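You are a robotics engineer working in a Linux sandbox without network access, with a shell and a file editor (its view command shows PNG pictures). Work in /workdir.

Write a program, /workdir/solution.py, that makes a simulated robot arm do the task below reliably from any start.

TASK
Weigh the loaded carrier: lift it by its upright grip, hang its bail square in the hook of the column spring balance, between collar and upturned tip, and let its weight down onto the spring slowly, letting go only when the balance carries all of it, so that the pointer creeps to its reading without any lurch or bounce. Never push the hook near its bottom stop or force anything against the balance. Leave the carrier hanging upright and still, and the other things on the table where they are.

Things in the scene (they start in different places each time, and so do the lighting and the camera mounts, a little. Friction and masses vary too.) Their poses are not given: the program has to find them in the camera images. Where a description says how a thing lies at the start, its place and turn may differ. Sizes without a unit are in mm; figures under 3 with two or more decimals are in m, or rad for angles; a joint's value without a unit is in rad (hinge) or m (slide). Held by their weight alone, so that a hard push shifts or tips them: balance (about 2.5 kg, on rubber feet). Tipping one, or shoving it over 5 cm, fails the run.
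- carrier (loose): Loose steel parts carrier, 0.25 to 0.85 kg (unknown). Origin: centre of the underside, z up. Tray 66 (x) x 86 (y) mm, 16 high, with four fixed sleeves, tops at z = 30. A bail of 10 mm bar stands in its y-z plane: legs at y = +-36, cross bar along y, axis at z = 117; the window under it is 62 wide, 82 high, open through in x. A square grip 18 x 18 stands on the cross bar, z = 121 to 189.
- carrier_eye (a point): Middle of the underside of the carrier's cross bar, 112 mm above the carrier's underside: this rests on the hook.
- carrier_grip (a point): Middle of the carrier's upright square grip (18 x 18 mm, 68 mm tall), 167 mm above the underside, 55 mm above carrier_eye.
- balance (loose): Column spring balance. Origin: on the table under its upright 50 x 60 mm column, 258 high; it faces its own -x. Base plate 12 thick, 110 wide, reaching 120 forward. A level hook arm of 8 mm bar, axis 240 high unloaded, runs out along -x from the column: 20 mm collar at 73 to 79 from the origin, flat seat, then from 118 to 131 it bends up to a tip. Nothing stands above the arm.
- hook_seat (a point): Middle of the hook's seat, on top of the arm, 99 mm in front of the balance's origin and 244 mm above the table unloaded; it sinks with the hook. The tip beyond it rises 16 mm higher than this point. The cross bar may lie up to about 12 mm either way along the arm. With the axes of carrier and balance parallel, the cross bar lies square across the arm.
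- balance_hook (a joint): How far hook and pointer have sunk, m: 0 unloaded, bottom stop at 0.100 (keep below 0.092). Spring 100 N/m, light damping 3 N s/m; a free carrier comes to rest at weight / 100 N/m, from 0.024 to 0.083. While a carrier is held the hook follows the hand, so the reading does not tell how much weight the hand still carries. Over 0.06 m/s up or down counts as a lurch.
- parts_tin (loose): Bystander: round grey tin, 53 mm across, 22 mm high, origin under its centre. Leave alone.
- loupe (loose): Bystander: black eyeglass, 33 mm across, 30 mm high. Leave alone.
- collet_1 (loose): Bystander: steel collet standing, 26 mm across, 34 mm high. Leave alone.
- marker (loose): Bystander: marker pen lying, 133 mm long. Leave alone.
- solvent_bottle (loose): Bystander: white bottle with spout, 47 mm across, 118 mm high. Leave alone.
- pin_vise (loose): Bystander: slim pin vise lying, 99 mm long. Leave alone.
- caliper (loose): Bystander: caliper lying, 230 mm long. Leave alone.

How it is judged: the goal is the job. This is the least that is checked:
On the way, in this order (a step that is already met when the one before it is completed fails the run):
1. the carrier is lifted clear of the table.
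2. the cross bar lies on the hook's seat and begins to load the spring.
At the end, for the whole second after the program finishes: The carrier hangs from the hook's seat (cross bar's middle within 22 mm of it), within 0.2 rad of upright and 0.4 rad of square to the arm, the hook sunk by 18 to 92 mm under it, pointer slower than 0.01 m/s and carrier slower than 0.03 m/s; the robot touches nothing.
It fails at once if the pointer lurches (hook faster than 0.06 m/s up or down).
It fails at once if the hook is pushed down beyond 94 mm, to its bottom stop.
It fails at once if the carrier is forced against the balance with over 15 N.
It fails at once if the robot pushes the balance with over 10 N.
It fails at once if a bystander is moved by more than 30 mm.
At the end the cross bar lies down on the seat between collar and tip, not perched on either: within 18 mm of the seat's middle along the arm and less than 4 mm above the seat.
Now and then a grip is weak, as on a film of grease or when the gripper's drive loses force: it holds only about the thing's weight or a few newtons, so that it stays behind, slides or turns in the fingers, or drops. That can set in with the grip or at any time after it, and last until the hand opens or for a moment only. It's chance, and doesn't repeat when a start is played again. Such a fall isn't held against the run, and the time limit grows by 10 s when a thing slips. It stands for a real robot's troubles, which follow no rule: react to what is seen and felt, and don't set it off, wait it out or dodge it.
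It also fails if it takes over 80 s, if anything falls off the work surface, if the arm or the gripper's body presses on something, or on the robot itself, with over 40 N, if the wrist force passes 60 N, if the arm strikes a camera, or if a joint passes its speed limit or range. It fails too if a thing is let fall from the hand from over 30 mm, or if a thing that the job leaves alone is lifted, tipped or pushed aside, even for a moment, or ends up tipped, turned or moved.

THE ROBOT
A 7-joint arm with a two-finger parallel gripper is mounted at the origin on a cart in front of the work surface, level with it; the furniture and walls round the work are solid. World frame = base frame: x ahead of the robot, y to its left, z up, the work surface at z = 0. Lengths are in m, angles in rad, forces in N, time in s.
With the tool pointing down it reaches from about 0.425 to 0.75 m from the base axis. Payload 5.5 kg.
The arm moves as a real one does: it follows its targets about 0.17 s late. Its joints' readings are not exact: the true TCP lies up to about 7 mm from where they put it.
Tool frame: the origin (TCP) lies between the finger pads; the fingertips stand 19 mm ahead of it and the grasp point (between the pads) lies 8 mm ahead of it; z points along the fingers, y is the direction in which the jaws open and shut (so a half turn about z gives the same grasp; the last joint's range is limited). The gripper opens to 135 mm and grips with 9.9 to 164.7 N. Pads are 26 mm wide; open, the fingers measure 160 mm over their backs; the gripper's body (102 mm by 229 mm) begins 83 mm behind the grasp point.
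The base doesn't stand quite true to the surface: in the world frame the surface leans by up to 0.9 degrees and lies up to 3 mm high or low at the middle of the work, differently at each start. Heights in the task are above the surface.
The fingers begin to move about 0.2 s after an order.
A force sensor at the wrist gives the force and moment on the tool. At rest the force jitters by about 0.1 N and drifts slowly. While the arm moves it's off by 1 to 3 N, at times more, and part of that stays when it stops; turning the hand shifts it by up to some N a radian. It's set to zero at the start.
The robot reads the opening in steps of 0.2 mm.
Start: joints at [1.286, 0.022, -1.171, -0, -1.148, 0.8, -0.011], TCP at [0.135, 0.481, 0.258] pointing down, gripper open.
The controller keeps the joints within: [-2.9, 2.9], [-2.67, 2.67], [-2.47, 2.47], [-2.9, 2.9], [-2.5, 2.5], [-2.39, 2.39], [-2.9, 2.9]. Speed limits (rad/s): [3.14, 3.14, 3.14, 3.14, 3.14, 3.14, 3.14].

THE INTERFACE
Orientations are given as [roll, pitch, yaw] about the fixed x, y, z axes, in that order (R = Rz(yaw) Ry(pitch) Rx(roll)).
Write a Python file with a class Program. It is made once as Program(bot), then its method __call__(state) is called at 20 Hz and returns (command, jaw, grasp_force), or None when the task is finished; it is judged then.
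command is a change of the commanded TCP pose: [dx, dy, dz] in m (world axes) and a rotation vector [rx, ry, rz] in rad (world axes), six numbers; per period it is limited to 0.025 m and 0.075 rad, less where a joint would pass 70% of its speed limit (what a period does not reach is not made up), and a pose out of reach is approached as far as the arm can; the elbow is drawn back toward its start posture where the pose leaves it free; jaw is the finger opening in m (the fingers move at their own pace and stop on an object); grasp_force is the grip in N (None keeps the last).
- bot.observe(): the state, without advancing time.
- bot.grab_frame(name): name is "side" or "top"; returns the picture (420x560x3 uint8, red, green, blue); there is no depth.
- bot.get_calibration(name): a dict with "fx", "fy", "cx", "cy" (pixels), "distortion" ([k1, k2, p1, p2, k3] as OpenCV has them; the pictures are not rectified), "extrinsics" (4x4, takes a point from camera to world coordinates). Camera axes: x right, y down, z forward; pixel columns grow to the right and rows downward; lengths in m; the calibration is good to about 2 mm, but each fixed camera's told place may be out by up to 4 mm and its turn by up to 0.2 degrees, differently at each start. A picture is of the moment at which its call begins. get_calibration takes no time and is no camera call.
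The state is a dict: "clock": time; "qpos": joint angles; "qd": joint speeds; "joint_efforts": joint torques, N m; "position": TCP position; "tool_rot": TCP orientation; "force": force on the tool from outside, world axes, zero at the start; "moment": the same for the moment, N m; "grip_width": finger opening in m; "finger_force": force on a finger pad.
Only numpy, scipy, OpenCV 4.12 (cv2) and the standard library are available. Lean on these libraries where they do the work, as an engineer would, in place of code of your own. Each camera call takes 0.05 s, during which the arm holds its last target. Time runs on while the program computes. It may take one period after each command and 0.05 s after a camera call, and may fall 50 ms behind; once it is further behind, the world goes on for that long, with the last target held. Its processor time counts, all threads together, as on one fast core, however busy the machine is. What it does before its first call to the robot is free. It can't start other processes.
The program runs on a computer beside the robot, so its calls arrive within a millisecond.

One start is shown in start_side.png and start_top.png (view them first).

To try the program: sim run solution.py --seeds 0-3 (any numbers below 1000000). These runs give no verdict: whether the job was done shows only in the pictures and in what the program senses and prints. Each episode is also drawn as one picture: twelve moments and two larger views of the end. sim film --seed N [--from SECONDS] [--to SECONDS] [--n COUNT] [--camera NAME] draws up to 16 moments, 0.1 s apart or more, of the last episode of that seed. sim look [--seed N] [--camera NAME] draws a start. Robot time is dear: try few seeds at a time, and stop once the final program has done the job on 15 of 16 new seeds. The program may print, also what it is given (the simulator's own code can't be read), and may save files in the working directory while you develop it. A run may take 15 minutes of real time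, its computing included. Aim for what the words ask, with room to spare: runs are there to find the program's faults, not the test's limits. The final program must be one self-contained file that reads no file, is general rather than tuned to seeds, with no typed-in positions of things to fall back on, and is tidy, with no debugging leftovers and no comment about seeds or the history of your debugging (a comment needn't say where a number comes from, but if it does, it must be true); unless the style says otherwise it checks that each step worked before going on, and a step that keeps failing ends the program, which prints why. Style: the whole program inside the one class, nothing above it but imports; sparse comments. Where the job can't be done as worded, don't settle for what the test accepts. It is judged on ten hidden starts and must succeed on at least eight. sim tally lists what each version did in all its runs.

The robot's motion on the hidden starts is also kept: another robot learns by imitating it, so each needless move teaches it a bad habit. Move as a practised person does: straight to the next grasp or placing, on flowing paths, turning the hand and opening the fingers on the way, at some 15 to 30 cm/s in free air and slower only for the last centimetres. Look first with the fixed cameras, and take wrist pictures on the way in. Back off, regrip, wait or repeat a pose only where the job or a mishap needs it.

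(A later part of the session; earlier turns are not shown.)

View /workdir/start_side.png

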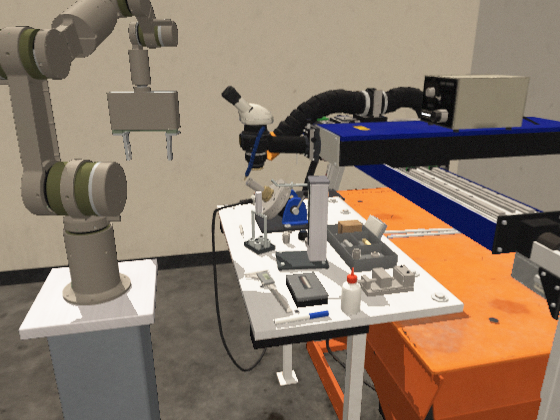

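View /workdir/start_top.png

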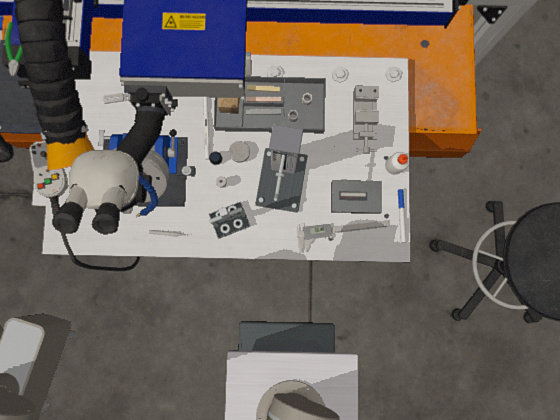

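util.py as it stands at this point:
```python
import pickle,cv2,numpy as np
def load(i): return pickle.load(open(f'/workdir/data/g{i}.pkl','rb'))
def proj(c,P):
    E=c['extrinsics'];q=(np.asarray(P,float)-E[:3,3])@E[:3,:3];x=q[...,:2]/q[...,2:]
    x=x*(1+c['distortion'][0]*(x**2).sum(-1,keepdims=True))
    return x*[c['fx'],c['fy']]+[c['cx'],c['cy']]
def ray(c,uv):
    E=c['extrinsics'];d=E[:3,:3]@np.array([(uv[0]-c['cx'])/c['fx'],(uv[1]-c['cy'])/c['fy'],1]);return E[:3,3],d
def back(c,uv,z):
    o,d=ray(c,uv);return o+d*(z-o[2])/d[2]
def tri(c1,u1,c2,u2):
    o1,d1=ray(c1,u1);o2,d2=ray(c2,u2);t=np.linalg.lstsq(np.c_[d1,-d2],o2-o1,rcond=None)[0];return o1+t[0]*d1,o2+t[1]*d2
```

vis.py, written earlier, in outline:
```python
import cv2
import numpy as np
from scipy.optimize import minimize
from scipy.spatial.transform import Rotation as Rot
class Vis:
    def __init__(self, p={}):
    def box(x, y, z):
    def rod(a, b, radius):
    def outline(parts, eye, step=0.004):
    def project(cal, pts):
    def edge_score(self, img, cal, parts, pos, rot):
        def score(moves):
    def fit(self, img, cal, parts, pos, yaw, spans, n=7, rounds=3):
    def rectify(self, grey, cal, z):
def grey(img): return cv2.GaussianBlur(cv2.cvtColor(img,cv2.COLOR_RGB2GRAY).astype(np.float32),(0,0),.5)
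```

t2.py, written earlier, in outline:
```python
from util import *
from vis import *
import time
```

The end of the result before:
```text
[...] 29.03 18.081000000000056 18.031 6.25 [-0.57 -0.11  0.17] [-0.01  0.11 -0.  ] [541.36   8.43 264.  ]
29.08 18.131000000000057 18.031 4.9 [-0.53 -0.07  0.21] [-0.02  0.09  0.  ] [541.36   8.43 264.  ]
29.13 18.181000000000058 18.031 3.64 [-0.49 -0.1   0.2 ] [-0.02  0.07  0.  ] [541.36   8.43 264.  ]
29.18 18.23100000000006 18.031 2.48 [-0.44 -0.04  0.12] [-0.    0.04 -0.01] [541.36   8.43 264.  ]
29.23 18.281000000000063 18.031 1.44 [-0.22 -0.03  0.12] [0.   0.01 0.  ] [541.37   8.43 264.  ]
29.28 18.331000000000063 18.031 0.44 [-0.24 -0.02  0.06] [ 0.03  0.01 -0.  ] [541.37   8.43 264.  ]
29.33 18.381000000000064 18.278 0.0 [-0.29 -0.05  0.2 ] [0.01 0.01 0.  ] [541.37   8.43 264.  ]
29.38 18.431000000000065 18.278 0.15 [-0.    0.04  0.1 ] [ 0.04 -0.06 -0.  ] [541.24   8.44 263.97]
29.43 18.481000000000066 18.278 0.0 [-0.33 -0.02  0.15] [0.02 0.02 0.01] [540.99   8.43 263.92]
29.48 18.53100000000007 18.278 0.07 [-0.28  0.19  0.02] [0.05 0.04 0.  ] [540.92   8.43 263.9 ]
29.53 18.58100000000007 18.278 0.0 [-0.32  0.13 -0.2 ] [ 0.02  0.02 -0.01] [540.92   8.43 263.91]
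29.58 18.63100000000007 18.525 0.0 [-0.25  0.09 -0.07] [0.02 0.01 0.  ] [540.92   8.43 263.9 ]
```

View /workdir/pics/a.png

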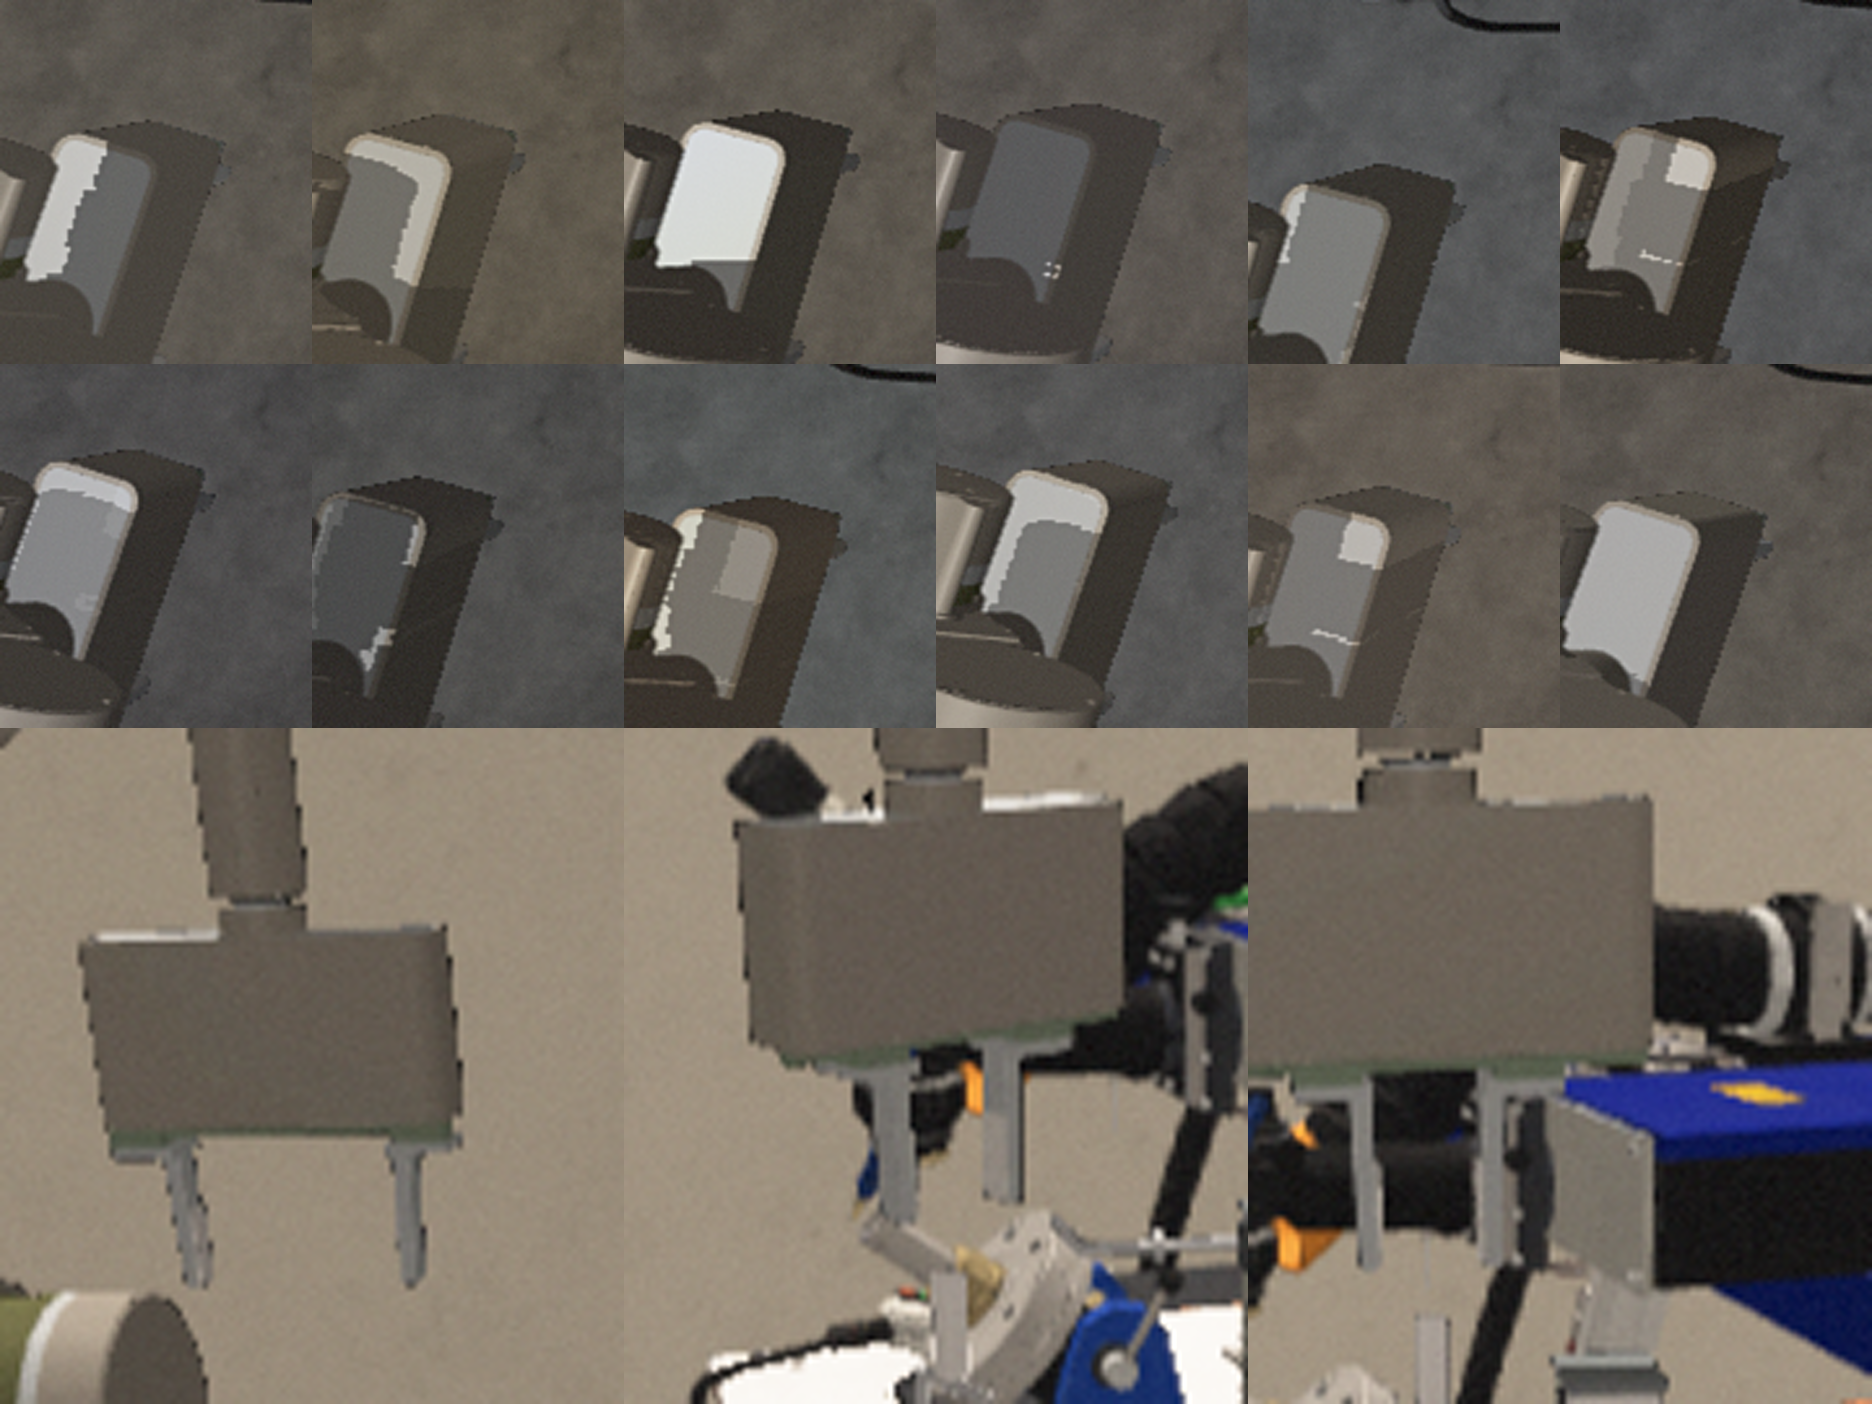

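```bash
cd /workdir; cat > t3.py <<'E'
from util import *
from vis import *
from t2 import I,D
import time
np.set_printoptions(precision=2,suppress=True,linewidth=150)
d=pickle.load(open('data/e0.pkl','rb'));L=d['log']
q=np.array([l['qpos'] for l in L]);print(q.min(0),q.max(0))
z=np.array([l['position'][2] for l in L]);t=np.array([l['clock'] for l in L]);m=(t>19.9)&(t<25)
print((np.diff(z)/np.diff(t))[m[1:]]*1000)
v=Vis();v.XS=np.arange(.32,.76,.0025);v.YS=np.arange(-.25,.33,.0025)
def tmpl(kind,yaw):
    n=55 if kind=='b' else 25
    gx,gy=np.meshgrid(*[np.arange(-n,n+1)*2.5]*2,indexing='ij')
    c,s=np.cos(yaw),np.sin(yaw);x=c*gx+s*gy;y=-s*gx+c*gy
    if kind=='c': d=np.maximum(abs(x)-33,abs(y)-43)
    else: d=np.maximum(abs(x+45)-75,abs(y)-55)
    t=np.clip(d/2,-1,1)*(abs(d)<6)
    if kind=='b': t*= (x<10)
    r=np.hypot(abs(x)-18,abs(y)-16.5) if kind=='c' else np.hypot(abs(x+43)-60,abs(y)-42.5)
    t2=np.where(r<5,-2.5,np.where(r<11,1,np.where(r<13,-1,0.))) if kind=='c' else np.where(r<5,3,np.where(r<10,-1,0.))
    f=lambda t:((t-t[t!=0].mean()*(t!=0))/np.abs(t).sum()).astype(np.float32)
    return f(t),f(t2)
Y={'c':np.arange(-90,90,6),'b':np.arange(-32,33,4)}
T={k:[tmpl(k,np.radians(a)) for a in Y[k]] for k in Y}
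for i,d in enumerate(D):
    g=np.log(grey(d['top'][0])+20);t=time.time()
    for k,zs in(('c',(.014,.03)),('b',(.012,.013))):
        r=[v.rectify(g,d['top'][1],z) for z in zs]
        S=np.array([np.prod([cv2.filter2D(a,-1,b).clip(0) for a,b in zip(r,t_)],0)**.5 for t_ in T[k]])
        a,ix,iy=np.unravel_index(S.argmax(),S.shape)
        m=S.max(0);b=m.max();m[max(0,ix-10):ix+10,max(0,iy-10):iy+10]=0
        print(i,k,np.array([v.XS[ix]*1e3,v.YS[iy]*1e3,Y[k][a]])-np.array(I[i][:3] if k=='c' else I[i][3:])*[1e3,1e3,1],round(b,3),round(m.max(),3),end=' | ')
    print(time.time()-t)
E
python3 t3.py
```

```text
[ 0.   -0.28 -1.41 -0.   -1.3   0.64 -1.62] [ 1.29  0.18 -0.86  0.   -1.07  1.03 -0.01]
[ -1.87  -7.42 -12.91 -16.04 -17.87 -18.82 -19.14 -19.21 -19.4  -19.56 -21.16 -21.19 -20.37 -20.05 -19.91 -20.09 -20.11 -20.09 -19.83 -19.91 -19.79
 -19.89 -19.87 -19.96 -19.97 -19.96 -19.95 -19.93 -20.02 -20.03 -20.08 -19.93 -20.06 -19.9  -20.01 -20.03 -19.94 -18.12 -12.52  -6.98  -3.47  -1.66
  -0.91  -0.32   0.14   0.11  -0.01   0.01  -0.02  -0.09   0.06   0.06  -0.41  -0.96  -0.17  -0.07   0.02  -0.02  -0.01   0.04   0.03  -0.07   0.07
   0.02  -0.05   0.01  -0.01   0.01   0.02  -0.71 -10.09 -13.01 -13.47 -13.82 -13.55 -13.4  -10.19  -4.97  -6.48  -8.12  -9.32  -9.7   -9.85 -10.08
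 -10.   -10.02 -10.04 -10.04  -8.97  -6.14  -4.07  -1.82  -0.65  -0.33  -0.27  -0.15  -0.03   0.04   0.04  -0.02]
0 c [ 2.5  0.  -4. ] 0.196 0.112 | 0 b [0. 0. 0.] 0.235 0.098 | 1.2620763778686523
1 c [2.5 0.  4. ] 0.203 0.101 | 1 b [ 0.  -2.5  0. ] 0.181 0.11 | 0.5975131988525391
2 c [0.  2.5 0. ] 0.248 0.134 | 2 b [2.5 2.5 2. ] 0.215 0.113 | 0.6626510620117188
3 c [0. 0. 0.] 0.209 0.095 | 3 b [0. 0. 2.] 0.219 0.102 | 0.6213629245758057
4 c [0. 0. 0.] 0.218 0.11 | 4 b [0.  2.5 2. ] 0.18 0.112 | 0.5739715099334717
5 c [0.  2.5 0. ] 0.207 0.107 | 5 b [ 0.  -2.5  0. ] 0.188 0.119 | 0.5747675895690918
6 c [ 0.   2.5 -2. ] 0.153 0.076 | 6 b [ 0.  -2.5 -2. ] 0.189 0.097 | 0.5871155261993408
7 c [0. 0. 0.] 0.237 0.106 | 7 b [ 0.  0. -2.] 0.22 0.119 | 0.573674201965332
8 c [0. 0. 0.] 0.209 0.104 | 8 b [ 0.  0. -2.] 0.22 0.113 | 0.5915536880493164
9 c [ 0.  0. -2.] 0.231 0.098 | 9 b [0. 0. 0.] 0.247 0.122 | 0.61519455909729
10 c [ 0.  0. -2.] 0.172 0.078 | 10 b [0.  2.5 2. ] 0.166 0.083 | 0.6860091686248779
11 c [0.  2.5 2. ] 0.215 0.122 | 11 b [2.5 2.5 2. ] 0.214 0.111 | 0.6780269145965576
```

```bash
cd /workdir; cat > solution.py <<'E'
import itertools

import cv2
import numpy as np
from scipy import fft
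from scipy.spatial.transform import Rotation as Rot


class Program:
    """Hangs the carrier on the spring balance and hands its weight over gently.

    Poses are kept in the frame of the top camera with the table at z = 0; the side camera
    and the arm's readings are registered to that frame from the pictures.
    """

    class Slipped(Exception):
        pass

    class Failed(Exception):
        pass

    UP = np.array([0.0, 0.0, 1.0])
    SPRING = 100.0
    EYE = 0.112
    SEAT = np.array([-0.099, 0.0, 0.244])
    GRIP_FORCE, LIGHT_FORCE, OPEN = 50.0, 10.0, 0.050
    SINK_SPEED = 0.025
    # The hand comes in by this point and stays right of LEFT_BOUND, clear of the overhanging fixtures.
    GATE = np.array([0.29, 0.18, 0.235])
    LEFT_BOUND = 0.285
    XS, YS = np.arange(0.30, 0.78, 0.0025), np.arange(-0.28, 0.36, 0.0025)

    def __init__(self, bot):
        box, rod = self.box, self.rod
        self.carrier_parts = [box((-33, 33), (-43, 43), (0, 16)), box((-9, 9), (-9, 9), (121, 189)),
                              rod((0, -41, 117), (0, 41, 117), 5)]
        self.carrier_parts += [rod((0, y, 16), (0, y, 117), 5) for y in (-36, 36)]
        self.carrier_parts += [rod((x, y, 16), (x, y, 30), r)
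                               for x in (-18, 18) for y in (-16.5, 16.5) for r in (5.5, 11)]
        self.balance_parts = [box((-120, 30), (-55, 55), (2, 12)), box((-25, 25), (-30, 30), (12, 256)),
                              box((-26, 26), (-33, 33), (256, 259)), rod((-25, 0, 240), (-118, 0, 240), 4),
                              rod((-73, 0, 240), (-79, 0, 240), 10), rod((-118, 0, 240), (-131, 0, 256), 4)]
        self.balance_parts += [rod((x, y, 12), (x, y, 13), 5) for x in (-103, 17) for y in (-42.5, 42.5)]
        self.hand_parts = [box((-37, 37), (-114, 114), (-205, -80), 12)]
        self.carrier_bank = self.filter_bank(range(-90, 90, 6), (0, 33, 43), (0, 18, 16.5),
                                             ((5, -2.5), (11, 1), (13, -1)))
        self.balance_bank = self.filter_bank(range(-48, 49, 4), (-45, 75, 55), (-43, 60, 42.5),
                                             ((5, 3), (10, -1)))
        self.bot = bot
        self.script = self.run()

    # ---- models and vision ----

    @staticmethod
    def box(x, y, z, corner=0):
        """A part is an upright prism with rounded corners: centre, axes, half sizes, corner radius."""
        lo, hi = np.array([x, y, z]).T / 1000
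        return (lo + hi) / 2, np.eye(3), (hi - lo) / 2, corner / 1000

    @staticmethod
    def rod(a, b, radius):
        a, b, radius = np.array(a) / 1000, np.array(b) / 1000, radius / 1000
        axes = Rot.align_vectors([b - a], [[0, 0, 1]])[0].as_matrix()
        return (a + b) / 2, axes, np.array([radius, radius, np.linalg.norm(b - a) / 2]), radius

    @staticmethod
    def outline(parts, eye, step=0.004):
        """Points and tangents along those edges of a model that are in sight from eye."""
        pts, tangents = [], []
        corners = np.array([(1, 1), (1, -1), (-1, 1), (-1, -1)])
        for centre, axes, half, r in parts:
            view, core = (eye - centre) @ axes, half - [r, r, 0]
            lines = []
            for k, s in itertools.product((0, 1), corners):
                lines.append((np.insert(s, k, 0) * half, k))
            if r:
                side = np.array([-view[1], view[0], 0]) / np.hypot(*view[:2])
                lines += [(np.sign(s) * core + r * s, 2) for s in (side, -side)]
                a = np.linspace(0.1, 0.1 + 2 * np.pi, int(6.3 * r / step) + 1, endpoint=False)
                ring = np.c_[np.cos(a), np.sin(a), 0 * a]
                rim = np.sign(ring) * core + r * ring + [0, 0, np.sign(view[2]) * half[2]]
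                pts.append(centre + rim @ axes.T)
                tangents.append(np.c_[-ring[:, 1], ring[:, 0], 0 * a] @ axes.T)
            else:
                lines += [(np.append(s, 0) * half, 2) for s in corners]
            for mid, k in lines:
                n = int(2 * core[k] / step)
                if n:
                    t = (np.arange(n) - (n - 1) / 2) * step
                    pts.append(centre + axes @ mid + t[:, None] * axes[:, k])
                    tangents.append(np.tile(axes[:, k], (n, 1)))
        pts, tangents = np.vstack(pts), np.vstack(tangents)
        seen = np.ones(len(pts), bool)
        for centre, axes, half, r in parts:
            inner = half - np.array([0.3, 0.3, 0]) * r - 3e-4
            origin, ray = (pts - centre) @ axes, (eye - pts) @ axes + 1e-9
            t0, t1 = (-inner - origin) / ray, (inner - origin) / ray
            seen &= np.minimum(t0, t1).max(1).clip(0) > np.maximum(t0, t1).min(1)
        return pts[seen], tangents[seen]

    def project(self, camera, pts):
        cal = self.cal[camera]
        q = (pts - cal["extrinsics"][:3, 3]) @ cal["extrinsics"][:3, :3]
        uv = q[..., :2] / q[..., 2:]
        uv = uv * (1 + cal["distortion"][0] * (uv ** 2).sum(-1, keepdims=True))
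        return (uv * [cal["fx"], cal["fy"]] + [cal["cx"], cal["cy"]]).astype(np.float32)

    def picture(self, camera):
        grey = cv2.cvtColor(self.bot.grab_frame(camera), cv2.COLOR_RGB2GRAY)
        return camera, cv2.GaussianBlur(grey.astype(np.float32), (0, 0), 0.5)

    def edge_scorer(self, picture, parts, pos, rot):
        """A function that rates small moves (shift, rotation vector) of a model by contrast at its edges."""
        camera, grey = picture
        pts, tangents = self.outline(parts, rot.inv().apply(self.cal[camera]["extrinsics"][:3, 3] - pos))
        arm = rot.apply(pts)
        uv = self.project(camera, pos + arm)
        flows = [rot.apply(tangents), *np.eye(3), *(np.cross(e, arm) for e in np.eye(3))]
        along, *jac = [(self.project(camera, pos + arm + 0.002 * f) - uv) / 0.002 for f in flows]
        length = np.linalg.norm(along, axis=1)
        across = along[:, ::-1] * np.float32([0.7, -0.7]) / (length[:, None] + 1e-6)

        def score(moves):
            at = uv + (np.float32(moves) @ np.reshape(jac, (6, -1))).reshape(len(moves), -1, 2)
            contrast = cv2.absdiff(*(cv2.remap(grey, at + d, None, cv2.INTER_LINEAR) for d in (across, -across)))
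            return (contrast / (contrast + 30)) @ length / length.sum()
        return score

    @staticmethod
    def search(scorers, spans, n):
        """Best move on a shrinking grid, and its score."""
        grid = np.array(list(itertools.product(*(np.linspace(-s, s, n if s else 1) for s in spans))))
        best = np.zeros(6)
        for _ in range(3):
            scores = np.mean([score(best + grid) for score in scorers], axis=0)
            best, grid = best + grid[scores.argmax()], grid * 0.35
        return best, scores.max()

    def fit(self, pictures, parts, pos, rot, spans, n):
        move, score = self.search([self.edge_scorer(p, parts, pos, rot) for p in pictures], spans, n)
        return pos + move[:3], Rot.from_rotvec(move[3:]) * rot, score

    def filter_bank(self, yaws, plate, spots, rings):
        """Per yaw, the spectra of two filters: a dark plate's rim, and four round spots on it (mm)."""
        gx, gy = np.meshgrid(*(fft.fftfreq(len(a), 1 / len(a)) * -2.5 for a in (self.XS, self.YS)), indexing="ij")
        bank = []
        for yaw in np.radians(yaws):
            x, y = np.cos(yaw) * gx + np.sin(yaw) * gy, np.cos(yaw) * gy - np.sin(yaw) * gx
            d = np.maximum(abs(x - plate[0]) - plate[1], abs(y) - plate[2])
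            r = np.hypot(abs(x - spots[0]) - spots[1], abs(y) - spots[2])
            pair = (np.clip(d / 2, -1, 1) * (abs(d) < 6),
                    np.select([r < radius for radius, _ in rings], [value for _, value in rings]))
            pair = [(f - f[f != 0].mean() * (f != 0)) / abs(f).sum() for f in pair]
            bank.append((yaw, fft.rfft2(np.float32(pair))))
        return bank

    def detect(self, top, bank, heights, parts):
        """Pose of a thing standing on the table, from the top picture."""
        gx, gy = np.meshgrid(self.XS, self.YS, indexing="ij")
        layers = [cv2.remap(top[1], self.project("top", np.dstack([gx, gy, 0 * gx + z])), None, cv2.INTER_LINEAR)
                  for z in heights]
        spectra = fft.rfft2(np.log(np.array(layers) + 20))
        match = np.array([fft.irfft2(spectra * filters, gx.shape).clip(0).prod(0) for _, filters in bank])
        fits = []
        for _ in range(2):
            k, i, j = np.unravel_index(match.argmax(), match.shape)
            match[:, max(i - 10, 0):i + 10, max(j - 10, 0):j + 10] = 0
            fits.append(self.fit([top], parts, np.array([gx[i, j], gy[i, j], 0]), Rot.from_euler("z", bank[k][0]),
                                 [0.004, 0.004, 0, 0, 0, 0.07], 6))
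        return max(fits, key=lambda f: f[2])
E
cat > t4.py <<'E'
from util import *
from solution import *
import time
from vis import grey
np.set_printoptions(precision=1,suppress=True,linewidth=150)
Program.run=lambda s:None
P=Program(None)
F=[]
for i in range(12):
    d=load(i);P.cal={n:d[n][1] for n in('top','side')};top=('top',grey(d['top'][0]));side=('side',grey(d['side'][0]))
    t=time.time()
    c=P.detect(top,P.carrier_bank,(.014,.03),P.carrier_parts);b=P.detect(top,P.balance_bank,(.012,.013),P.balance_parts)
    p2=P.fit([side],P.balance_parts,*b[:2],[.016,0,.016,0,0,0],15)
    print(i,c[0]*1e3,c[1].as_rotvec(True)[2].round(1),c[2].round(2),b[0]*1e3,b[1].as_rotvec(True)[2].round(1),b[2].round(2),(p2[0]-b[0])*1e3,p2[2].round(2),round(time.time()-t,2))
    F.append((P.cal,top,d['st']));F.append((P.cal,side,d['st']))
e=pickle.load(open('data/e0.pkl','rb'))
F+=[(e['cal'],(n,grey(im)),st) for tag,n,st,im in e['pics'] if tag in('hover','atgrip','close','pre')]*2
def run(p,show=False):
    parts=[P.box((-p[0],p[0]),(-p[1],p[1]),(-p[2],-p[3]),p[4])];S=0;O=[]
    for cal,pic,st in F:
        P.cal=cal
        q,_,s=P.fit([pic],parts,st['position'],Rot.from_euler('xyz',st['tool_rot']),[.014,0,.014,0,0,0] if pic[0]=='side' else [.014,.014,0,0,0,0],15);S+=s
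        if show: print(pic[0],(q-st['position'])*1e3,round(s,2),end='\n' if pic[0]=='side' else ' ')
    return S
p=[37,114,205,80,12]
for it in range(2):
  for k in range(5):
    c=[p[k]+x*(2-it) for x in range(-3,4)];s=[run(p[:k]+[x]+p[k+1:]) for x in c];p[k]=c[np.argmax(s)];print(k,p,(np.array(s)-max(s))*100)
run(p,1)
E
python3 t4.py
```

```text
0 [483.7 165.2   0. ] 20.8 0.58 [640.1 -11.2   0. ] -11.2 0.52 [-4.1  0.   1.2] 0.49 0.23
1 [462.3 181.    0. ] 16.7 0.57 [617.2   3.5   0. ] 3.9 0.52 [ 9.4  0.  -5.8] 0.49 0.15
2 [477.8 186.5   0. ] -30.6 0.62 [626.7  -8.4   0. ] -9.5 0.55 [-4.1  0.   2.8] 0.52 0.13
3 [460.8  96.9   0. ] -41.2 0.65 [634.4  12.4   0. ] 6.6 0.57 [ 1.7  0.  -4. ] 0.43 0.2
4 [462.7 156.    0. ] 78.8 0.63 [638.  -10.1   0. ] 6.2 0.56 [4.3 0.  1.2] 0.44 0.18
5 [440.3 193.7   0. ] 30.5 0.64 [630.8 -14.    0. ] 9.5 0.52 [-0.8  0.   1.1] 0.48 0.2
6 [502.4 159.2   0. ] -21.2 0.56 [619.9   1.2   0. ] -2.8 0.55 [0.  0.  4.3] 0.5 0.17
7 [448.7 187.9   0. ] -56.4 0.62 [637.8  35.9   0. ] -6.5 0.51 [-5.4  0.   0.5] 0.51 0.19
8 [461.   92.4   0. ] 20.0 0.65 [624.2 -29.4   0. ] -2.3 0.59 [ 4.6  0.  -3.1] 0.48 0.16
9 [471.  120.1   0. ] -10.3 0.61 [654.9  38.3   0. ] 4.8 0.58 [-8.6  0.  -1.2] 0.47 0.15
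10 [446.4 111.5   0. ] 13.5 0.59 [631.2  -7.2   0. ] -5.0 0.49 [-2.6  0.   2. ] 0.44 0.16
11 [480.4 193.8   0. ] -2.6 0.59 [624.4  -3.7   0. ] -6.3 0.54 [5.7 0.  0.2] 0.46 0.13
0 [33, 114, 205, 80, 12] [ -10.9    0.   -22.6  -60.1 -109.3 -164.9 -230.3]
1 [33, 114, 205, 80, 12] [-105.6 -114.6  -70.     0.   -13.9 -122.7 -158.4]
2 [33, 114, 207, 80, 12] [-77.1 -32.9 -14.1  -2.7   0.  -11.1 -27.7]
3 [33, 114, 207, 80, 12] [-55.9 -25.7 -10.2   0.   -4.3 -20.3 -39.6]
4 [33, 114, 207, 80, 10] [-36.5 -14.    0.   -5.2 -21.2 -52.9 -89. ]
0 [31, 114, 207, 80, 10] [-16.4   0.   -2.  -16.2 -38.3 -60.3 -94.1]
1 [31, 115, 207, 80, 10] [-115.6  -80.7  -40.    -5.8    0.   -18.4  -58.8]
2 [31, 115, 207, 80, 10] [-22.8 -12.9  -4.3   0.   -2.1  -6.9 -12.9]
3 [31, 115, 207, 80, 10] [ -9.7  -5.2  -1.    0.   -4.7 -14.9 -25.2]
4 [31, 115, 207, 80, 11] [-19.3  -9.9  -6.1  -0.2   0.   -2.2 -10.3]
top [3.5 4.5 0. ] 0.19 side [ 1.8  0.  11.8] 0.43
top [-2.7  5.8  0. ] 0.19 side [5.3 0.  9.1] 0.49
top [3.8 5.1 0. ] 0.28 side [-1.1  0.  11.3] 0.51
top [0.5 0.7 0. ] 0.17 side [4.5 0.  5.8] 0.43
top [-2.2  2.2  0. ] 0.19 side [-1.3  0.  12. ] 0.43
top [1.2 3.5 0. ] 0.25 side [-2.5  0.  13.8] 0.43
top [0.  2.2 0. ] 0.25 side [ 4.9  0.  11.3] 0.46
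top [0.  3.2 0. ] 0.18 side [-2.2  0.   8.7] 0.4
top [-0.7  1.1  0. ] 0.21 side [3.5 0.  9.1] 0.43
top [6.  3.3 0. ] 0.25 side [-3.8  0.  10.7] 0.42
top [1.3 4.5 0. ] 0.18 side [ 0.   0.  14.9] 0.47
top [-5.1  0.8  0. ] 0.23 side [-1.1  0.  12.7] 0.47
top [-15.4  12.2   0. ] 0.31 side [ 1.3  0.  10.2] 0.44
top [ 1.5 16.8  0. ] 0.34 side [ 1.8  0.  10.7] 0.47
top [ 1.5 17.   0. ] 0.34 side [ 1.8  0.  10.5] 0.46
top [7.3 1.9 0. ] 0.27 side [-0.9  0.   9.5] 0.41
top [-15.4  12.2   0. ] 0.31 side [ 1.3  0.  10.2] 0.44
top [ 1.5 16.8  0. ] 0.34 side [ 1.8  0.  10.7] 0.47
top [ 1.5 17.   0. ] 0.34 side [ 1.8  0.  10.5] 0.46
top [7.3 1.9 0. ] 0.27 side [-0.9  0.   9.5] 0.41
```

```bash
cd /workdir; sed -i 's/box((-37, 37), (-114, 114), (-205, -80), 12)/box((-31, 31), (-115, 115), (-217, -90), 11)/' solution.py; cp solution.py head.py; cat > tail.py <<'E'

    def survey(self):
        """Find the balance and the carrier with both cameras; the first time, register the side camera."""
        top, side = self.picture("top"), self.picture("side")
        pos, rot, score = self.detect(top, self.balance_bank, (0.012, 0.013), self.balance_parts)
        seen, _, side_score = self.fit([side], self.balance_parts, pos, rot, [0.016, 0, 0.016, 0, 0, 0], 15)
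        if min(score, side_score) < 0.3:
            raise self.Failed("the balance was not found")
        self.cal["side"]["extrinsics"][:3, 3] -= seen - pos
        self.balance_rot, self.balance_pos, self.seat = rot, pos, pos + rot.apply(self.SEAT)
        pos, rot, score = self.detect(top, self.carrier_bank, (0.014, 0.030), self.carrier_parts)
        pos, rot, score = self.fit([top, side], self.carrier_parts, pos, rot, [0.002, 0.002, 0.004, 0, 0, 0], 5)
        if score < 0.4:
            raise self.Failed("no upright carrier was found on the table")
        return pos, rot

    def locate(self, parts, pos, rot, across, below, above):
        """Shift of a model from where it is expected, as far as the side camera shows it, and the score."""
        side = self.picture("side")
        right = np.cross(pos - self.cal["side"]["extrinsics"][:3, 3], self.UP)
        right /= np.linalg.norm(right)
        score = self.edge_scorer(side, parts, pos, rot)
        a, z = np.meshgrid(np.arange(-across, across, 0.0015), np.arange(-below, above, 0.0015))
        moves = np.outer(a, [*right, 0, 0, 0]) + np.outer(z, [*self.UP, 0, 0, 0])
        coarse = moves[score(moves).argmax()]
        fine, best = self.search([lambda m: score(coarse + m)], [0.001, 0, 0.001, 0, 0, 0], 5)
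        return (coarse + fine)[:3], best

    # ---- motion ----

    def __call__(self, state):
        self.state = state
        return next(self.script, None)

    def go(self, pos, duration, rot=None):
        """Start a smooth stroke to a new goal; strokes that overlap in time add up to one flowing path."""
        rot = self.goal_rot if rot is None else rot
        stroke = np.r_[pos - self.goal, (rot * self.goal_rot.inv()).as_rotvec()]
        self.strokes.append((self.bot.observe()["clock"], duration, stroke))
        self.goal, self.goal_rot = np.array(pos), rot

    def halt(self):
        self.strokes, self.goal, self.goal_rot = [], self.target.copy(), self.target_rot

    def tick(self):
        now = self.bot.observe()["clock"] + 0.05
        self.strokes = [s for s in self.strokes if now < s[0] + s[1]]
        left = sum((stroke * (1 + np.cos(np.pi * (now - start) / span)) / 2
                    for start, span, stroke in self.strokes), np.zeros(6))
        shift = self.goal - left[:3] - self.target
        turn = (Rot.from_rotvec(-left[3:]) * self.goal_rot * self.target_rot.inv()).as_rotvec()
        scale = 1 / max(1, np.linalg.norm(shift) / 0.024, np.linalg.norm(turn) / 0.074)
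        self.target, self.target_rot = self.target + scale * shift, Rot.from_rotvec(scale * turn) * self.target_rot
        yield scale * np.r_[shift, turn], self.jaw, self.grip
        if self.holding and self.state["grip_width"] < 0.012:
            raise self.Slipped("the carrier left the fingers")

    def wait(self, seconds):
        """Let the motion run; returns the mean vertical force meanwhile."""
        end, forces = self.bot.observe()["clock"] + seconds - 0.01, []
        while not forces or self.state["clock"] < end:
            yield from self.tick()
            forces.append(self.state["force"][2])
        return np.mean(forces)

    def hand_pose(self):
        state = self.bot.observe()
        return state["position"], Rot.from_euler("xyz", state["tool_rot"])

    # ---- the job ----

    @staticmethod
    def hand_rot(jaw_angle):
        """Tool pointing down, its jaws closing along jaw_angle."""
        return Rot.from_euler("xyz", [np.pi, 0, jaw_angle - np.pi / 2])

    def plan_grasp(self, pos, rot):
        """Of the grip's faces, take the pair that keeps the hand's body clear and needs the least turning."""
        yaw, balance_yaw = rot.as_rotvec()[2], self.balance_rot.as_rotvec()[2]
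        now = self.target_rot.as_euler("xyz")[2] + np.pi / 2
        hook = self.balance_pos + self.balance_rot.apply(np.outer(np.linspace(-0.131, 0, 15), [1, 0, 0]))
        options = []
        for quarter in range(-3, 3):
            angle = yaw + quarter * np.pi / 2
            if -1.9 < angle < 1.05:
                hang = balance_yaw - quarter % 2 * np.pi / 2
                outside = abs(self.hand_rot(angle).inv().apply(hook - pos)[:, :2]) - [0.035, 0.115]
                hook_gap = np.linalg.norm(outside.clip(0), axis=1).min() - 0.010
                left_gap = self.LEFT_BOUND - pos[1] - 0.104 * abs(np.sin(angle)) - 0.020 * abs(np.cos(angle)) - 0.011
                cost = abs(angle - now) + abs(hang - angle)
                cost += 60 * max(0.012 - hook_gap, 0) + 200 * max(0.010 - left_gap, 0)
                options.append((cost, angle, hang, 0.170 if hook_gap > 0.012 else 0.192))
        _, angle, hang, height = min(options)
        return self.hand_rot(angle), self.hand_rot(hang), height

    def pick(self, pos, rot):
        self.tag = "approach"
        grasp_rot, self.hang_rot, height = self.plan_grasp(pos, rot)
        grasp = pos + height * self.UP
        hover = pos + 0.232 * self.UP
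        self.jaw = self.OPEN
        self.go(self.GATE, 1.9)
        self.go(self.goal, 2.3, grasp_rot)
        yield from self.wait(1.0)
        self.go(hover, 1.5)
        yield from self.wait(1.2)
        self.tag = "down"
        self.go(grasp, 1.1)
        yield from self.wait(0.2)
        shift, score = self.locate(self.hand_parts, *self.hand_pose(), 0.015, 0.015, 0.015)
        print("hand", shift * 1e3, score)
        self.hand_error = shift
        self.go(grasp - shift, 0.6)
        yield from self.wait(0.85)
        self.tag = "close"
        forces = []
        for self.jaw in np.arange(self.OPEN, 0.014, -0.003):
            forces.append((yield from self.wait(0.05)))
        empty = np.mean(forces[6:])
        self.jaw = 0.0
        yield from self.wait(0.35)
        self.holding = True
        self.in_hand = self.goal_rot.inv().apply(pos - self.goal), self.goal_rot.inv() * rot
        self.tag = "lift"
        self.go(self.goal + 0.015 * self.UP, 0.45)
        yield from self.wait(0.7)
        self.tag = "weigh"
        self.weight = empty - (yield from self.wait(0.3))
        print("empty", empty, "weight", self.weight)
        self.height = height

    def carrier_offset(self, below):
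        pos, rot = self.hand_pose()
        expected = pos + self.hand_error + (self.EYE + self.reach) * -self.UP
        shift, score = self.locate(self.carrier_parts, expected, rot * self.in_hand[1], 0.015, below, 0.010)
        print("carrier", shift * 1e3, score)
        return shift

    def hang(self):
        self.tag = "carry"
        self.reach = self.height - self.EYE
        out = self.balance_rot.apply([-1, 0, 0])
        seated = self.seat - self.hand_error + self.reach * self.UP
        entry = seated + 0.038 * self.UP
        self.go([*self.goal[:2], entry[2]], 1.3)
        yield from self.wait(0.4)
        self.go(entry + 0.085 * out, 1.5, self.hang_rot)
        yield from self.wait(1.25)
        self.tag = "insert"
        shift = self.carrier_offset(0.045)
        self.go(entry - shift, 1.1)
        yield from self.wait(0.75)
        self.go(seated - shift + 0.010 * self.UP, 0.7)
        yield from self.wait(0.9)
        self.tag = "above"
        shift = self.carrier_offset(0.045)
        self.free = self.weight + (yield from self.wait(0.3))
        print("free", self.free)
        self.go(seated - shift + 0.010 * self.UP, 0.3)
        self.seated_z = seated[2] - shift[2]

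    def let_down(self):
        self.tag = "sink"
        levels = []
        rest = self.seated_z - self.weight / self.SPRING
        speed = 0
        while True:
            z = self.state["position"][2]
            if z < self.seated_z - 0.006:
                levels.append(z - (self.free - self.state["force"][2]) / self.SPRING)
                rest = np.mean(levels[-20:])
            togo = self.goal[2] - max(rest, self.seated_z - 0.088)
            if togo < 0.0005 and len(levels) > 10:
                break
            speed = min(speed + 0.005, self.SINK_SPEED, 4 * max(togo, 0) + 0.003)
            self.goal[2] -= 0.05 * speed
            yield from self.tick()
        self.tag = "settle"
        self.grip, self.jaw = self.LIGHT_FORCE, self.state["grip_width"] - 0.0002
        yield from self.wait(0.25)
        before = yield from self.wait(0.3)
        print("sunk", self.seated_z - self.state["position"][2], "left", self.free - before)
        self.tag = "ease"
        self.holding = False
        while self.state["finger_force"] > 0.1 and self.jaw < 0.0186:
            self.jaw += 0.05 * (0.00004 + 0.00003 * self.state["finger_force"])
            yield from self.tick()
        self.tag = "open"
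        after = yield from self.wait(0.3)
        print("step at release", after - before)
        for self.jaw in np.geomspace(0.0003, 0.022, 20) + self.jaw:
            yield from self.tick()
        self.tag = "up"
        self.go(self.goal + 0.07 * self.UP, 0.9)
        yield from self.wait(1.1)

    def run(self):
        self.cal = {name: self.bot.get_calibration(name) for name in ("top", "side")}
        self.target, self.target_rot = self.hand_pose()
        self.halt()
        self.jaw, self.grip, self.holding = self.OPEN, self.GRIP_FORCE, False
        try:
            yield from self.pick(*self.survey())
            yield from self.hang()
            yield from self.let_down()
        except (self.Failed, self.Slipped) as reason:
            print("Stopped:", reason)
E
cat head.py tail.py > solution.py
cat > wrap.txt <<'E'

import pickle
np.set_printoptions(precision=2,suppress=True)
Base=Program
class Program(Base):
    tag=''
    def __init__(s,bot):
        s.log=[];s.pics=[];s.n=0
        class B:
            observe=staticmethod(bot.observe);get_calibration=staticmethod(bot.get_calibration)
            def grab_frame(_,n):
                st=bot.observe();im=bot.grab_frame(n);s.pics.append((s.tag,n,st,im));return im
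        Base.__init__(s,B())
    def extra(s):
        for _ in range(AFTER):
            s.tag='after';s.bot.grab_frame('side');yield np.zeros(6),s.jaw,None
    def __call__(s,st):
        s.n+=1
        if s.tag in SNAP and s.n%SNAP[s.tag][1]==0: s.bot.grab_frame(SNAP[s.tag][0])
        r=Base.__call__(s,st)
        s.log.append(dict(st,tag=s.tag,jaw=s.jaw,cmd=s.target.copy()))
        if r is None and s.tag!='after' and AFTER:
            s.script=s.extra();return next(s.script)
        if r is None:
            pickle.dump(dict(log=s.log,pics=s.pics,cal=s.cal,seat=getattr(s,'seat',None),brot=getattr(s,'balance_rot',None),herr=getattr(s,'hand_error',None)),open('/workdir/data/e_last.pkl','wb'))
        return r
E
cat > dev.sh <<'E'
#!/bin/bash
# usage: dev.sh "settings" seeds...
cd /workdir; (cat solution.py wrap.txt; echo "$1") > dev.py; shift
for s in "$@"; do sim run dev.py --seeds $s; mv data/e_last.pkl data/e$s.pkl; done
E
chmod +x dev.sh; ./dev.sh "AFTER=15;SNAP={'approach':('top',8),'down':('top',8),'ease':('side',4)}" 4 7 3
```

```text
seed 4: ran (22.04 s, 0.39 s of it while the program computed)
  peaks (forces smoothed over 0.04 s; joint_speed as a share of its limit): {'wrist_N': 3.9, 'joint_speed': 0.31}
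  printed:
    hand [-4.05  0.8  -0.12] 0.41639394
    empty 0.09343627050515664 weight 2.93719507149865
    carrier [-0.92  0.31 -0.06] 0.33567113
    carrier [ 1.44 -0.41  0.7 ] 0.35653907
    free 0.2956697950386178
    sunk 0.029425504483239606 left -0.0034144358966137767
    step at release -0.11649340592477378
seed 4 drawn, picture: /workdir/pics/film_14_4.png
1 run
seed 7: ran (19.92 s, 0.12 s of it while the program computed)
  peaks (forces smoothed over 0.04 s; joint_speed as a share of its limit): {'wrist_N': 4.34, 'joint_speed': 0.47}
  printed:
    hand [ 3.35 -0.49  0.5 ] 0.38632601
    empty -0.09304918220963011 weight 3.4140763191690295
    carrier [ 0.8  -0.27  0.21] 0.3744672
    carrier [-1.    0.38 -0.45] 0.2676715
    free -0.07945474569592026
    sunk 0.030888655422211808 left 0.30062076364860985
    step at release 0.2855099958061645
seed 7 drawn, picture: /workdir/pics/film_15_7.png
1 run
seed 3: ran (25.09 s, 0.29 s of it while the program computed)
  peaks (forces smoothed over 0.04 s; joint_speed as a share of its limit): {'wrist_N': 7.62, 'joint_speed': 0.35}
  printed:
    hand [ 0.97 -0.29  1.55] 0.37680838
    empty -0.01701639102579953 weight 6.734253224343583
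    carrier [0.17 0.   1.18] 0.3755446
    carrier [-0.5   0.    3.76] 0.36199683
    free 0.12881876453906838
    sunk 0.06560244514061003 left 0.2747063897576192
    step at release 0.04372559982692567
seed 3 drawn, picture: /workdir/pics/film_16_3.png
1 run
```

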